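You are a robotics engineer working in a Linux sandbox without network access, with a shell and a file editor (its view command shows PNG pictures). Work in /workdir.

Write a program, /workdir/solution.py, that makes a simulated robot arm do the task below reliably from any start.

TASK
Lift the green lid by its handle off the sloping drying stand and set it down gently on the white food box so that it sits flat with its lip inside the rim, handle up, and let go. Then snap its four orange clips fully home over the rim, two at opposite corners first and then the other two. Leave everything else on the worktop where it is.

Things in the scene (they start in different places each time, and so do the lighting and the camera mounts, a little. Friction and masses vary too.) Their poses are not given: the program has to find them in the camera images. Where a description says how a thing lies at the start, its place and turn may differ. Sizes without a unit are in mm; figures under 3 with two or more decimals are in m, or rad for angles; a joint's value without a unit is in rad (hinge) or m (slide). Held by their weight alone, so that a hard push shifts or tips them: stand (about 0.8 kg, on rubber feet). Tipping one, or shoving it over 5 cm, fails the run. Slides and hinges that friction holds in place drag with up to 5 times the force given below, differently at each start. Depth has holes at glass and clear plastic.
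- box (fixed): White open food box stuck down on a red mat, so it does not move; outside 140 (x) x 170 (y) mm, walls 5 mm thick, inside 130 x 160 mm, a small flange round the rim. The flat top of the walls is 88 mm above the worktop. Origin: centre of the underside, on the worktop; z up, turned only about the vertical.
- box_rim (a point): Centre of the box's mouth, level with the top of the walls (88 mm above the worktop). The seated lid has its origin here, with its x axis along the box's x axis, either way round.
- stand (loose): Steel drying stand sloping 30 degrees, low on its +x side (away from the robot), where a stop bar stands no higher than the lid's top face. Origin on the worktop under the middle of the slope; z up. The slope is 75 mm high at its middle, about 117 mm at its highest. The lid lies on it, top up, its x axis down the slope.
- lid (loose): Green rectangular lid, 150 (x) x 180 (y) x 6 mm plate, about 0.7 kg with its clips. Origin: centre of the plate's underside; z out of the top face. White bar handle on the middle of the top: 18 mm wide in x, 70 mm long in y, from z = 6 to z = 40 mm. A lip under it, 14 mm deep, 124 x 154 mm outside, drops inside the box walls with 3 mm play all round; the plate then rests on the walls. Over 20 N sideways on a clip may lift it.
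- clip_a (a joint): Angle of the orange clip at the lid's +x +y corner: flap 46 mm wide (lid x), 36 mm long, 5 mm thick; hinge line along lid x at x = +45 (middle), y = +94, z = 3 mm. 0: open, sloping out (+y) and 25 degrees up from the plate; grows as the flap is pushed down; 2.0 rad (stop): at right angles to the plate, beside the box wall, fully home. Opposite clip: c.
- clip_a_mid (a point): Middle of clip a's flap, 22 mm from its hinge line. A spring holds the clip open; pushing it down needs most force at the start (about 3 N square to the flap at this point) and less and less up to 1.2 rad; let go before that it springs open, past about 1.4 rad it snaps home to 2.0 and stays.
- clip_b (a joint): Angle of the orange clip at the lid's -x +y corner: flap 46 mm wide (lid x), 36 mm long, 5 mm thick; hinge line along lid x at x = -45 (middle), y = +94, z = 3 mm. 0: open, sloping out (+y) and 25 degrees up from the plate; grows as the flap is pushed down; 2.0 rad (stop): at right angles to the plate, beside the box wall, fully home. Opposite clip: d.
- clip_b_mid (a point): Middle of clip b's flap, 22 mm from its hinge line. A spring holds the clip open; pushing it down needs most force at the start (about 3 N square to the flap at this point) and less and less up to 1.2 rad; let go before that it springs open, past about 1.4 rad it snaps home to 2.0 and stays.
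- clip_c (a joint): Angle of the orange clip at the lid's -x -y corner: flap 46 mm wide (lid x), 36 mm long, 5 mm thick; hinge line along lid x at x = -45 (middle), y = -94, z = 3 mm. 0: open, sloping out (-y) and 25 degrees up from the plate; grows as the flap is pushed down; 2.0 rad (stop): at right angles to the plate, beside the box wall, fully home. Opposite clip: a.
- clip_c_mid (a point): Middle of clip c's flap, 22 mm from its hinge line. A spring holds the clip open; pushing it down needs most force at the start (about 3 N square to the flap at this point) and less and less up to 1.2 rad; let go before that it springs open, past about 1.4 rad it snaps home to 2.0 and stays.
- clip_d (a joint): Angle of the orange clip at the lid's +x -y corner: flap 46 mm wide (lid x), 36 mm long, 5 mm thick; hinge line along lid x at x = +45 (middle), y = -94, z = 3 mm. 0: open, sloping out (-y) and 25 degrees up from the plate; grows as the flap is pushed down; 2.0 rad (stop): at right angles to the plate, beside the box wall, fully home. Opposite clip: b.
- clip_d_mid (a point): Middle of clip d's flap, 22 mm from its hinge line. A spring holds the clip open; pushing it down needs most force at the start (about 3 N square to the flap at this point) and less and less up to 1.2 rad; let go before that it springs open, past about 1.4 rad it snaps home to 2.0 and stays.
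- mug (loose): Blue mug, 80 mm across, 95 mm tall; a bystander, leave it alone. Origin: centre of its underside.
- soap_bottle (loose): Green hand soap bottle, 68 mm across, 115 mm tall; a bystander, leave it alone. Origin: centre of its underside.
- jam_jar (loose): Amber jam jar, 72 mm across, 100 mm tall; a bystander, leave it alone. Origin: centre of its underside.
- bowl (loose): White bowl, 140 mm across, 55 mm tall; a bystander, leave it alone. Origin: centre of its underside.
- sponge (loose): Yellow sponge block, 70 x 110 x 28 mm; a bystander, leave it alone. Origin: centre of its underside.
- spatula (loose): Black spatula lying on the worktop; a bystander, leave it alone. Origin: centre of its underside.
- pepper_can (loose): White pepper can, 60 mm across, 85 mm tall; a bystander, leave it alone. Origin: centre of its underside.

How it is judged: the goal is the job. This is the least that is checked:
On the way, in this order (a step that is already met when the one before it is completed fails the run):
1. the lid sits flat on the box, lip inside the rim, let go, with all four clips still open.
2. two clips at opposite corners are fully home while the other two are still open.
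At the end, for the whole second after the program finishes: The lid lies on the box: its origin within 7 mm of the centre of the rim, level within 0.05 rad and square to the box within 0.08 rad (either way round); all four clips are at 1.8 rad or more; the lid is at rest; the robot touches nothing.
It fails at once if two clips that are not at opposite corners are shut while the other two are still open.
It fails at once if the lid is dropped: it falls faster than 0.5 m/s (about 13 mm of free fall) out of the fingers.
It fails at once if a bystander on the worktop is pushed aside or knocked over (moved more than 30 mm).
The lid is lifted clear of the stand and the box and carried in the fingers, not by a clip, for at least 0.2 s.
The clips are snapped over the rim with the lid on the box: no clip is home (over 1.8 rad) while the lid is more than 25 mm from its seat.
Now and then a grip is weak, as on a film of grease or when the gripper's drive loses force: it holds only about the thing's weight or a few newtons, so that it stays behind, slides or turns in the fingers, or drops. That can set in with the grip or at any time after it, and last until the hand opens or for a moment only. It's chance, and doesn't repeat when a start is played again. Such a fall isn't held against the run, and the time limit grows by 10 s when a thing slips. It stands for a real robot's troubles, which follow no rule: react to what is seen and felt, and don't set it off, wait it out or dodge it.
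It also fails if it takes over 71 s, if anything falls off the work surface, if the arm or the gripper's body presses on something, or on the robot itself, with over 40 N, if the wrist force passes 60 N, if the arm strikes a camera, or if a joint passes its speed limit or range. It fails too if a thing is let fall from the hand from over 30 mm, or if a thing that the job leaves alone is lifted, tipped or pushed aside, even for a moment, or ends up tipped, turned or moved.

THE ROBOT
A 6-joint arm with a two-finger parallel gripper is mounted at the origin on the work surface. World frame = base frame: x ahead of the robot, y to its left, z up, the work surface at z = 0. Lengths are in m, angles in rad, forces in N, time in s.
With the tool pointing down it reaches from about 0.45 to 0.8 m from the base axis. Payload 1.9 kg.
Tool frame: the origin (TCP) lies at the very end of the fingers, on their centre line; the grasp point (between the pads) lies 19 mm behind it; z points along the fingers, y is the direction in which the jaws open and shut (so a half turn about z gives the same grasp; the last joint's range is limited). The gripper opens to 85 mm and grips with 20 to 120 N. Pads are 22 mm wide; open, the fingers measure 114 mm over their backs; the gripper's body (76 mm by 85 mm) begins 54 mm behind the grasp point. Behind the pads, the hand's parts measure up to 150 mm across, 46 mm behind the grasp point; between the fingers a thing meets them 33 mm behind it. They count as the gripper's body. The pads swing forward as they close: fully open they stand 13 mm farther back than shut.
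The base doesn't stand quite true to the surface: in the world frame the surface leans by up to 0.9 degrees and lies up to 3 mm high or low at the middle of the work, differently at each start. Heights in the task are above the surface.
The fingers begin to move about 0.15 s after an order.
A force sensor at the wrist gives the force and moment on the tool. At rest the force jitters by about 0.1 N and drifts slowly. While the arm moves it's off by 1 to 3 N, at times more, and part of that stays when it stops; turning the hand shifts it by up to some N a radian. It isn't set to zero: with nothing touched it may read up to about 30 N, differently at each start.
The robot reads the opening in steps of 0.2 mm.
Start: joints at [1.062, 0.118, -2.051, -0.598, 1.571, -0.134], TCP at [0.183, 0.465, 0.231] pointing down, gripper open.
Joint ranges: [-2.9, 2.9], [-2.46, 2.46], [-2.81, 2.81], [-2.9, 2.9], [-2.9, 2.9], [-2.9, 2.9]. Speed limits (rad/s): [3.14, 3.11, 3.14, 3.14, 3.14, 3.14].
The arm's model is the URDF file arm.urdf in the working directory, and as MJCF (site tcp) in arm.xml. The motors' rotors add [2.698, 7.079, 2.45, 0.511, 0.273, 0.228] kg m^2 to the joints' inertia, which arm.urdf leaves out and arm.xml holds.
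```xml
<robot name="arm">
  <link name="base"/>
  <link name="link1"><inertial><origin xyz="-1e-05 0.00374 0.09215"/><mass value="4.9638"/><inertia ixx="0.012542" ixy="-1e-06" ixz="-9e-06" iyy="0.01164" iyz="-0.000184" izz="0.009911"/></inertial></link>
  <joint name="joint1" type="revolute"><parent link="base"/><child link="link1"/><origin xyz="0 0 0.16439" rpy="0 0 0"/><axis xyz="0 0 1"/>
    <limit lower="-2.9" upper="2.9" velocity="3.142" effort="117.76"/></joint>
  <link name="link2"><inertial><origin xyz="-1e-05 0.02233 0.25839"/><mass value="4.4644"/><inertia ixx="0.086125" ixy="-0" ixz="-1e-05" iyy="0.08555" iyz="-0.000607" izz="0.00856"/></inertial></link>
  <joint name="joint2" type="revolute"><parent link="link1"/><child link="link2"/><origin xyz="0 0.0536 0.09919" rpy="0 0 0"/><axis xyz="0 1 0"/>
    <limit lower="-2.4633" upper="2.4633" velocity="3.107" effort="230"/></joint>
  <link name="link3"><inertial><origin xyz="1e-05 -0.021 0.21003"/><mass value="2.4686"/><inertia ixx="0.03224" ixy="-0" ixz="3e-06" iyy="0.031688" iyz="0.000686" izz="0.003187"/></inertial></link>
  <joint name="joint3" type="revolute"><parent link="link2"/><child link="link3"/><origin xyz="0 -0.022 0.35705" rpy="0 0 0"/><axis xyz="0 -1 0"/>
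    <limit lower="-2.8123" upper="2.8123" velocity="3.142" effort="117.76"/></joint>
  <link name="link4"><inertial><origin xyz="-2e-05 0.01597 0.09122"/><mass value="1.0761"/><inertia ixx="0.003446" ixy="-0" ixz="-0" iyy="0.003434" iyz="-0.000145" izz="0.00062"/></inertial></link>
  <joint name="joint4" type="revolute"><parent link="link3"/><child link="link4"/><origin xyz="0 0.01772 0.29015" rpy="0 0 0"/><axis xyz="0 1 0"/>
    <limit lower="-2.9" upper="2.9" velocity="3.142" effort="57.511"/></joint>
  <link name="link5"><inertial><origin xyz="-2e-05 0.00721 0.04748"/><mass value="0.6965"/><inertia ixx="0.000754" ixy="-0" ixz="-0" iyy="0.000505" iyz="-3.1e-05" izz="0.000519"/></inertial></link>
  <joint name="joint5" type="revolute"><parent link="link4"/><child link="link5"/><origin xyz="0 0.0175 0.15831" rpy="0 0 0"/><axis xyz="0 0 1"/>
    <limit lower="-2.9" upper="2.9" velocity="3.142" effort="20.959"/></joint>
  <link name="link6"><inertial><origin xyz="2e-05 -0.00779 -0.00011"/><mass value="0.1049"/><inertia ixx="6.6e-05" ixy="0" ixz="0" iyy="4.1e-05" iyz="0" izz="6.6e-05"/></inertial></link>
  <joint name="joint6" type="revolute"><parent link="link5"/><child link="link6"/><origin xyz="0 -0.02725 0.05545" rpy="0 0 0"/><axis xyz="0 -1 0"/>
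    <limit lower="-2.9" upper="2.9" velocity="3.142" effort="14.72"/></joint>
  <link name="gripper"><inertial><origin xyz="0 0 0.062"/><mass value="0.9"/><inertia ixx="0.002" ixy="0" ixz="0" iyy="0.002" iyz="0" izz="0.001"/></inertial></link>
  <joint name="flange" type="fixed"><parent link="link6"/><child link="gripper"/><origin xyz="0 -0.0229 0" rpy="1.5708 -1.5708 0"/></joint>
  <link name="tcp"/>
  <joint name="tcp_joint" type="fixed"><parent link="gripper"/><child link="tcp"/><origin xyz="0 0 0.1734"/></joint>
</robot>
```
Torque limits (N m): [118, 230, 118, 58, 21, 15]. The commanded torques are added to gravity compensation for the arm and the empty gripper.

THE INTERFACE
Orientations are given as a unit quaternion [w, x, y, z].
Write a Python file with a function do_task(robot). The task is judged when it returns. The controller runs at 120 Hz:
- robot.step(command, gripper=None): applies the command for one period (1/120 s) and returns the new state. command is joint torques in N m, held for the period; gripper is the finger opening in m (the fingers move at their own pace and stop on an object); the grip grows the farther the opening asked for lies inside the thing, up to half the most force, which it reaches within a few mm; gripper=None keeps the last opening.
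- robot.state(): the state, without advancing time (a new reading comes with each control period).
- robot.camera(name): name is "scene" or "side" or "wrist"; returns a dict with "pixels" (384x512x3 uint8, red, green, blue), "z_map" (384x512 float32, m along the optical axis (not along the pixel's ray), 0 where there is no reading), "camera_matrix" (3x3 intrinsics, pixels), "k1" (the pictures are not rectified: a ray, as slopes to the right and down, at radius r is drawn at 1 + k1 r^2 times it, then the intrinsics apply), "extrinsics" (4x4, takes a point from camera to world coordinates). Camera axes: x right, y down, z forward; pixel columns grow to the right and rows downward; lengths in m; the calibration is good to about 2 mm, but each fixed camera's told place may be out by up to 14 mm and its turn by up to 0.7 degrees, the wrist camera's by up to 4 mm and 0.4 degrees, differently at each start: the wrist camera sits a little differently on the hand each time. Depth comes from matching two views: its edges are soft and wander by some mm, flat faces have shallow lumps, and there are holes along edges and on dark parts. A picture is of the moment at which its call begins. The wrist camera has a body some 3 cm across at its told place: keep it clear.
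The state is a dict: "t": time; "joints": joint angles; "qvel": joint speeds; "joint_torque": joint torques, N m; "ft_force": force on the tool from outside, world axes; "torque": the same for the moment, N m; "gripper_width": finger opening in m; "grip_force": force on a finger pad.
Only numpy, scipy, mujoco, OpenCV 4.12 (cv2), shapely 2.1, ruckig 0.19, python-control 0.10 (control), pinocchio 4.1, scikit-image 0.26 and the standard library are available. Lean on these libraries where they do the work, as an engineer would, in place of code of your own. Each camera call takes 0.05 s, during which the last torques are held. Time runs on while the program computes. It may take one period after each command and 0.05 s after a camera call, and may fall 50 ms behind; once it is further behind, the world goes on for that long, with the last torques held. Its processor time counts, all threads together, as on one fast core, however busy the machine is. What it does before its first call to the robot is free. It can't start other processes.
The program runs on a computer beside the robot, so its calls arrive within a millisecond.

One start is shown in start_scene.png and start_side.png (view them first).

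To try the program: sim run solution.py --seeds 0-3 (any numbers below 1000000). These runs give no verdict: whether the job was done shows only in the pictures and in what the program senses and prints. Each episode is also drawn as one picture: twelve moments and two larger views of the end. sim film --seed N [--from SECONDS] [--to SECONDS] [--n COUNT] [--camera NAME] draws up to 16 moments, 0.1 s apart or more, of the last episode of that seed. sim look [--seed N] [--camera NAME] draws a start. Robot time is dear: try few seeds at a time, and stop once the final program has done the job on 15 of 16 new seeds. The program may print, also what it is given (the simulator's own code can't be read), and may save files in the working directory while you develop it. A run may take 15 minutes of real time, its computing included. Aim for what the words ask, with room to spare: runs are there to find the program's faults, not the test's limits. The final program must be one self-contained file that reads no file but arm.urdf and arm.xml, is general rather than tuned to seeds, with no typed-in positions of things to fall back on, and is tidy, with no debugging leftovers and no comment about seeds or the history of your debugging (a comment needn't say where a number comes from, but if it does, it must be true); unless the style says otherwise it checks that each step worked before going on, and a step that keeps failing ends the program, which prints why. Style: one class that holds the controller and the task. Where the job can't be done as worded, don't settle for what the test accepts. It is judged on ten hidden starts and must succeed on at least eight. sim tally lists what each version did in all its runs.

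View /workdir/start_scene.png

View /workdir/start_side.png

```bash
cd /workdir; ls -la; cat arm.xml; sim --help; sim run --help; nproc; python -V
```

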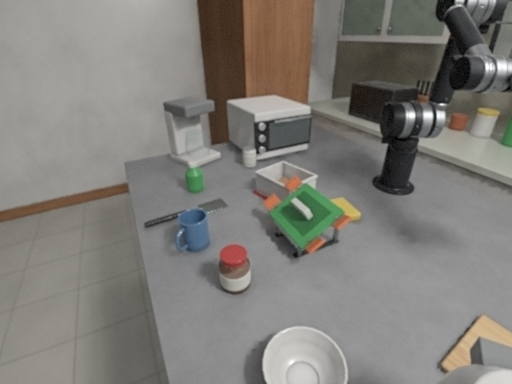

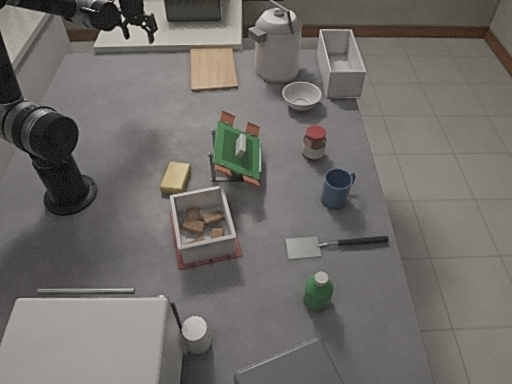

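```text
total 520
drwxr-xr-x  3 agent agent   4096 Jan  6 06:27 .
drwxr-xr-x 23 root  root    4096 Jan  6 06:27 ..
-rw-r--r--  1 agent agent   3038 Jan  1  1970 arm.urdf
-rw-r--r--  1 agent agent   2075 Jan  1  1970 arm.xml
drwxr-xr-x  2 agent agent   4096 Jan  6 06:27 pics
-rw-r--r--  1 agent agent 239249 Jan  1  1970 start_scene.png
-rw-r--r--  1 agent agent 269787 Jan  1  1970 start_side.png
<mujoco model="arm">
  <compiler angle="radian" eulerseq="XYZ"/>
  <worldbody>
    <body name="link1" pos="0 0 0.16439" euler="0 0 0">
      <joint name="joint1" axis="0 0 1" range="-2.9 2.9" armature="2.7"/>
      <inertial pos="-1e-05 0.00374 0.09215" mass="4.9638" fullinertia="0.012542 0.01164 0.009911 -1e-06 -9e-06 -0.000184"/>
      <body name="link2" pos="0 0.0536 0.09919" euler="0 0 0">
        <joint name="joint2" axis="0 1 0" range="-2.4633 2.4633" armature="7.08"/>
        <inertial pos="-1e-05 0.02233 0.25839" mass="4.4644" fullinertia="0.086125 0.08555 0.00856 -0 -1e-05 -0.000607"/>
        <body name="link3" pos="0 -0.022 0.35705" euler="0 0 0">
          <joint name="joint3" axis="0 -1 0" range="-2.8123 2.8123" armature="2.45"/>
          <inertial pos="1e-05 -0.021 0.21003" mass="2.4686" fullinertia="0.03224 0.031688 0.003187 -0 3e-06 0.000686"/>
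          <body name="link4" pos="0 0.01772 0.29015" euler="0 0 0">
            <joint name="joint4" axis="0 1 0" range="-2.9 2.9" armature="0.511"/>
            <inertial pos="-2e-05 0.01597 0.09122" mass="1.0761" fullinertia="0.003446 0.003434 0.00062 -0 -0 -0.000145"/>
            <body name="link5" pos="0 0.0175 0.15831" euler="0 0 0">
              <joint name="joint5" axis="0 0 1" range="-2.9 2.9" armature="0.273"/>
              <inertial pos="-2e-05 0.00721 0.04748" mass="0.6965" fullinertia="0.000754 0.000505 0.000519 -0 -0 -3.1e-05"/>
              <body name="link6" pos="0 -0.02725 0.05545" euler="0 0 0">
                <joint name="joint6" axis="0 -1 0" range="-2.9 2.9" armature="0.228"/>
                <inertial pos="2e-05 -0.00779 -0.00011" mass="0.1049" fullinertia="6.6e-05 4.1e-05 6.6e-05 0 0 0"/>
                <body name="gripper" pos="0 -0.0229 0" euler="1.5708 -1.5708 0">
                  <inertial pos="0 0 0.062" mass="0.9" diaginertia="0.002 0.002 0.001"/>
                  <site name="tcp" pos="0 0 0.1734"/>
                </body>
              </body>
            </body>
          </body>
        </body>
      </body>
    </body>
  </worldbody>
</mujoco>usage: sim [-h] {run,look,film,tally} ...

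positional arguments:
  {run,look,film,tally}

options:
  -h, --help            show this help message and exit
usage: sim run [-h] [--seeds SEEDS] [--film] program

positional arguments:
  program

options:
  -h, --help     show this help message and exit
  --seeds SEEDS
  --film
4
Python 3.13.15
```

```bash
cd /workdir; sim look --help; sim film --help; for s in 1 2 3 4 5 6; do sim look --seed $s --camera side; done; sim look --seed 1 --camera wrist; ls pics
```

```text
usage: sim look [-h] [--seed SEED] [--camera CAMERA]

options:
  -h, --help       show this help message and exit
  --seed SEED
  --camera CAMERA
usage: sim film [-h] [--seed SEED] [--from START] [--to STOP] [--n N]
                [--camera CAMERA]

options:
  -h, --help       show this help message and exit
  --seed SEED
  --from START
  --to STOP
  --n N
  --camera CAMERA
picture: /workdir/pics/look_1.png
picture: /workdir/pics/look_2.png
picture: /workdir/pics/look_3.png
picture: /workdir/pics/look_4.png
picture: /workdir/pics/look_5.png
picture: /workdir/pics/look_6.png
picture: /workdir/pics/look_7.png
look_1.png
look_2.png
look_3.png
look_4.png
look_5.png
look_6.png
look_7.png
```

```bash
cd /workdir; python -c "
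import cv2,numpy as np
im=[cv2.imread(f'pics/look_{i}.png') for i in range(1,8)]
print([i.shape for i in im])
cv2.imwrite('m.png',np.vstack([np.hstack(im[:3]),np.hstack(im[3:6])]))"
```

View /workdir/m.png

View /workdir/pics/look_7.png

```text
[(384, 512, 3), (384, 512, 3), (384, 512, 3), (384, 512, 3), (384, 512, 3), (384, 512, 3), (384, 512, 3)]
```

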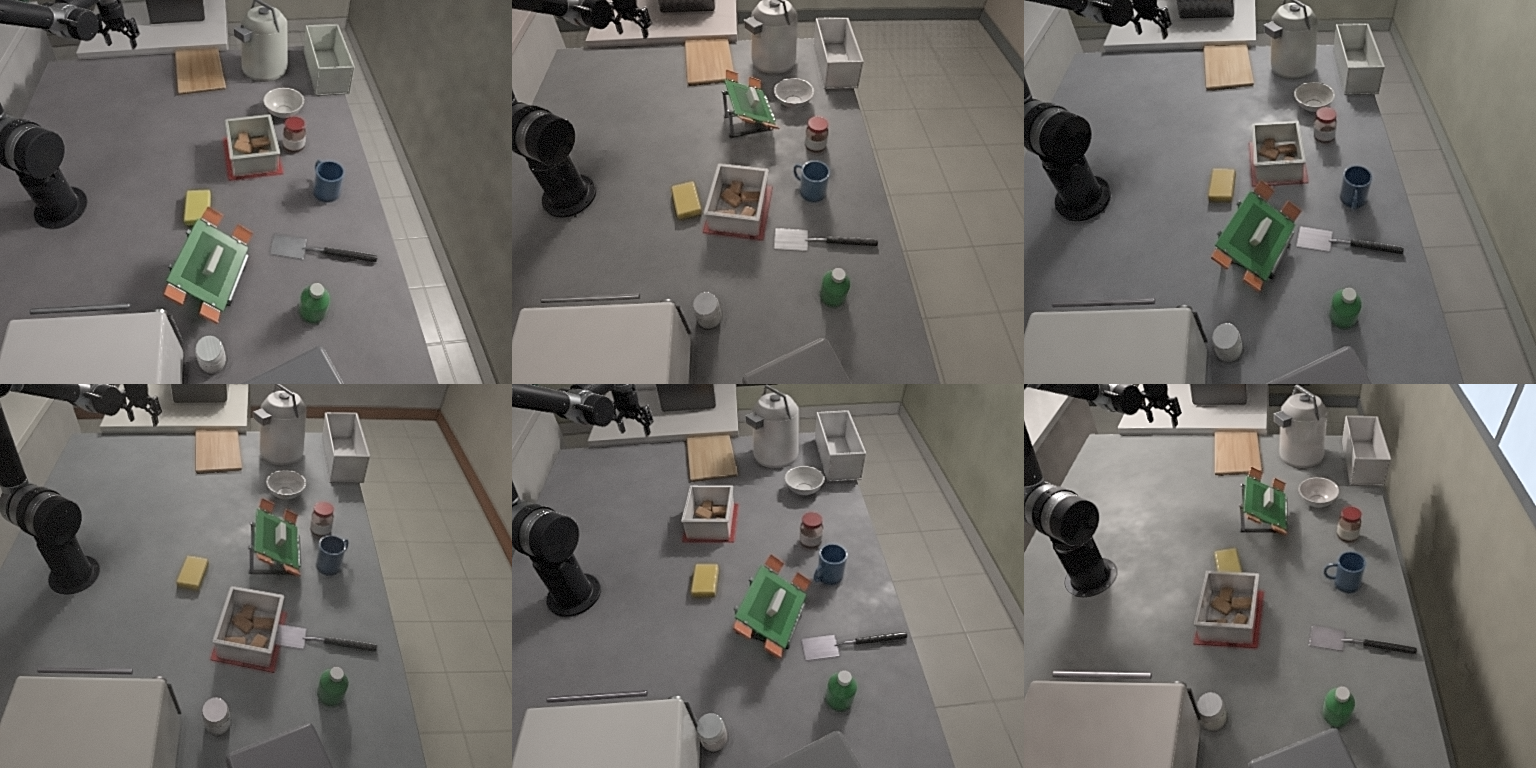

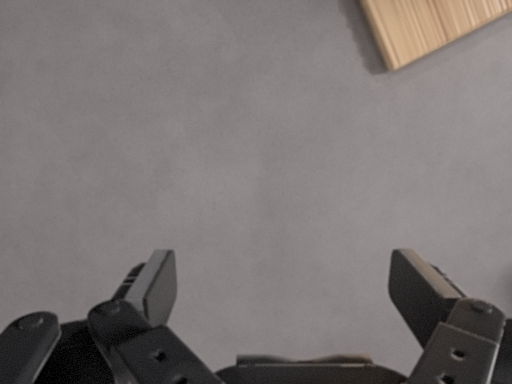

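```bash
cd /workdir; mkdir -p d; cat > probe.py <<'E'
import numpy as np, pickle, time, os
def do_task(robot):
    s=robot.state()
    d={n:robot.camera(n) for n in ("scene","side","wrist")}
    d['s']=s
    k=int(abs(d['side']['extrinsics'][0,3])*1e6)
    pickle.dump(d,open(f'/workdir/d/start_{k}.pkl','wb'))
    print(k,s)
    for n in ("scene","side","wrist"): print(n,d[n]['camera_matrix'].round(1).tolist(),d[n]['k1'],d[n]['extrinsics'].round(3).tolist())
E
time sim run probe.py --seeds 1-4; ls d pics
```

```text
seed 1: ran (1.45 s)
  peaks (forces smoothed over 0.04 s; joint_speed as a share of its limit): {'wrist_N': 0.02, 'joint_speed': 0.0}
  printed:
    568615 {'t': 0.0, 'joints': array([ 1.06201009,  0.11819854, -2.05138364, -0.59755703,  1.57080302,
           -0.13399889]), 'qvel': array([-2.82504616e-04,  2.94348601e-04, -1.29923405e-03, -6.79278126e-05,
            1.62711686e-03,  1.25600759e-03]), 'joint_torque': array([-2.15904170e-01, -1.85006492e+01,  1.52087256e+01, -4.41733721e+00,
            1.06222638e-02,  2.04717818e-02]), 'ft_force': array([ 0.86313583, -6.09277915, -2.68724106]), 'torque': array([-0.05919774,  0.02814273, -0.07130314]), 'grip_force': 0.0, 'gripper_width': 0.085324}
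    scene [[268.6, 0.0, 257.4], [0.0, 268.6, 191.6], [0.0, 0.0, 1.0]] -0.054604264088232976 [[-0.882, 0.224, -0.414, 0.922], [0.47, 0.452, -0.758, 0.583], [0.017, -0.864, -0.504, 0.485], [0.0, 0.0, 0.0, 1.0]]
    side [[418.6, 0.0, 258.1], [0.0, 418.6, 183.1], [0.0, 0.0, 1.0]] -0.07071409819200654 [[0.997, -0.079, 0.022, 0.569], [-0.074, -0.76, 0.645, -0.786], [-0.034, -0.645, -0.763, 0.965], [0.0, 0.0, 0.0, 1.0]]
    wrist [[356.2, 0.0, 255.3], [0.0, 356.2, 189.0], [0.0, 0.0, 1.0]] -0.022715281744616046 [[0.93, -0.353, -0.099, 0.194], [-0.366, -0.896, -0.249, 0.532], [-0.0, 0.268, -0.963, 0.373], [0.0, 0.0, 0.0, 1.0]]
seed 2: ran (1.45 s)
  peaks (forces smoothed over 0.04 s; joint_speed as a share of its limit): {'wrist_N': 0.03, 'joint_speed': 0.0}
  printed:
    552534 {'t': 0.0, 'joints': array([ 1.06200321,  0.11820858, -2.05138029, -0.5975564 ,  1.57079905,
           -0.13399723]), 'qvel': array([-0.00046918, -0.00064001,  0.00093227,  0.00053533,  0.00090235,
           -0.00114964]), 'joint_torque': array([ 1.86730484e-02, -1.88851551e+01,  1.50607351e+01, -4.40553306e+00,
           -4.81483179e-03, -1.58684582e-02]), 'ft_force': array([-0.25290222, -2.18775014, -8.97190568]), 'torque': array([ 0.08036577,  0.12129581, -0.03078017]), 'grip_force': 0.0, 'gripper_width': 0.085324}
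    scene [[268.6, 0.0, 257.4], [0.0, 268.6, 191.6], [0.0, 0.0, 1.0]] -0.054604264088232976 [[-0.887, 0.253, -0.386, 0.925], [0.461, 0.453, -0.763, 0.609], [-0.018, -0.855, -0.518, 0.521], [0.0, 0.0, 0.0, 1.0]]
    side [[418.6, 0.0, 258.1], [0.0, 418.6, 183.1], [0.0, 0.0, 1.0]] -0.07071409819200654 [[0.998, -0.038, 0.052, 0.553], [-0.063, -0.768, 0.638, -0.788], [0.016, -0.639, -0.769, 0.979], [0.0, 0.0, 0.0, 1.0]]
    wrist [[356.2, 0.0, 255.3], [0.0, 356.2, 189.0], [0.0, 0.0, 1.0]] -0.022715281744616046 [[0.93, -0.353, -0.099, 0.194], [-0.366, -0.896, -0.249, 0.532], [-0.0, 0.268, -0.963, 0.373], [0.0, 0.0, 0.0, 1.0]]
seed 3: ran (1.45 s)
  peaks (forces smoothed over 0.04 s; joint_speed as a share of its limit): {'wrist_N': 0.01, 'joint_speed': 0.0}
  printed:
    522074 {'t': 0.0, 'joints': array([ 1.06199011,  0.11820876, -2.05138153, -0.59755644,  1.57080077,
           -0.13400013]), 'qvel': array([-0.00071531,  0.00077822,  0.00014283,  0.00083209, -0.00030004,
           -0.00079846]), 'joint_torque': array([ 2.59732700e-01, -1.89312829e+01,  1.50486596e+01, -4.38017918e+00,
            1.78370015e-02, -3.12624857e-03]), 'ft_force': array([2.98547539, 0.10162493, 0.50074876]), 'torque': array([-0.0010494 , -0.03956866, -0.01561895]), 'grip_force': 0.0, 'gripper_width': 0.085324}
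    scene [[268.6, 0.0, 257.4], [0.0, 268.6, 191.6], [0.0, 0.0, 1.0]] -0.054604264088232976 [[-0.888, 0.255, -0.384, 0.92], [0.46, 0.454, -0.763, 0.599], [-0.02, -0.854, -0.52, 0.521], [0.0, 0.0, 0.0, 1.0]]
    side [[418.6, 0.0, 258.1], [0.0, 418.6, 183.1], [0.0, 0.0, 1.0]] -0.07071409819200654 [[0.998, -0.03, 0.056, 0.522], [-0.059, -0.764, 0.643, -0.773], [0.024, -0.645, -0.764, 0.947], [0.0, 0.0, 0.0, 1.0]]
    wrist [[356.2, 0.0, 255.3], [0.0, 356.2, 189.0], [0.0, 0.0, 1.0]] -0.022715281744616046 [[0.93, -0.353, -0.099, 0.194], [-0.366, -0.896, -0.249, 0.532], [-0.0, 0.268, -0.963, 0.373], [0.0, 0.0, 0.0, 1.0]]
seed 4: ran (1.45 s)
  peaks (forces smoothed over 0.04 s; joint_speed as a share of its limit): {'wrist_N': 0.01, 'joint_speed': 0.0}
  printed:
    580556 {'t': 0.0, 'joints': array([ 1.06200767,  0.11819913, -2.05138274, -0.59755363,  1.57080255,
           -0.13400013]), 'qvel': array([-0.00015932,  0.00038496, -0.00044656, -0.00067319, -0.0006955 ,
            0.00030647]), 'joint_torque': array([-1.48267656e-01, -1.85426452e+01,  1.51907521e+01, -4.41232156e+00,
           -2.77840361e-02, -1.20014272e-02]), 'ft_force': array([-7.55904001, -0.73558948, -2.22708025]), 'torque': array([ 0.00364876,  0.23429092, -0.07793458]), 'grip_force': 0.0, 'gripper_width': 0.085324}
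    scene [[268.6, 0.0, 257.4], [0.0, 268.6, 191.6], [0.0, 0.0, 1.0]] -0.054604264088232976 [[-0.876, 0.234, -0.422, 0.929], [0.482, 0.429, -0.764, 0.625], [0.003, -0.872, -0.489, 0.521], [0.0, 0.0, 0.0, 1.0]]
    side [[418.6, 0.0, 258.1], [0.0, 418.6, 183.1], [0.0, 0.0, 1.0]] -0.07071409819200654 [[1.0, -0.002, -0.015, 0.581], [0.008, -0.759, 0.651, -0.814], [-0.013, -0.651, -0.759, 0.984], [0.0, 0.0, 0.0, 1.0]]
    wrist [[356.2, 0.0, 255.3], [0.0, 356.2, 189.0], [0.0, 0.0, 1.0]] -0.022715281744616046 [[0.93, -0.353, -0.099, 0.194], [-0.366, -0.896, -0.249, 0.532], [-0.0, 0.268, -0.963, 0.373], [0.0, 0.0, 0.0, 1.0]]
4 run
d:
start_522074.pkl
start_552534.pkl
start_568615.pkl
start_580556.pkl

pics:
look_1.png
look_2.png
look_3.png
look_4.png
look_5.png
look_6.png
look_7.png

real	0m3.095s
user	0m0.026s
sys	0m0.004s
```

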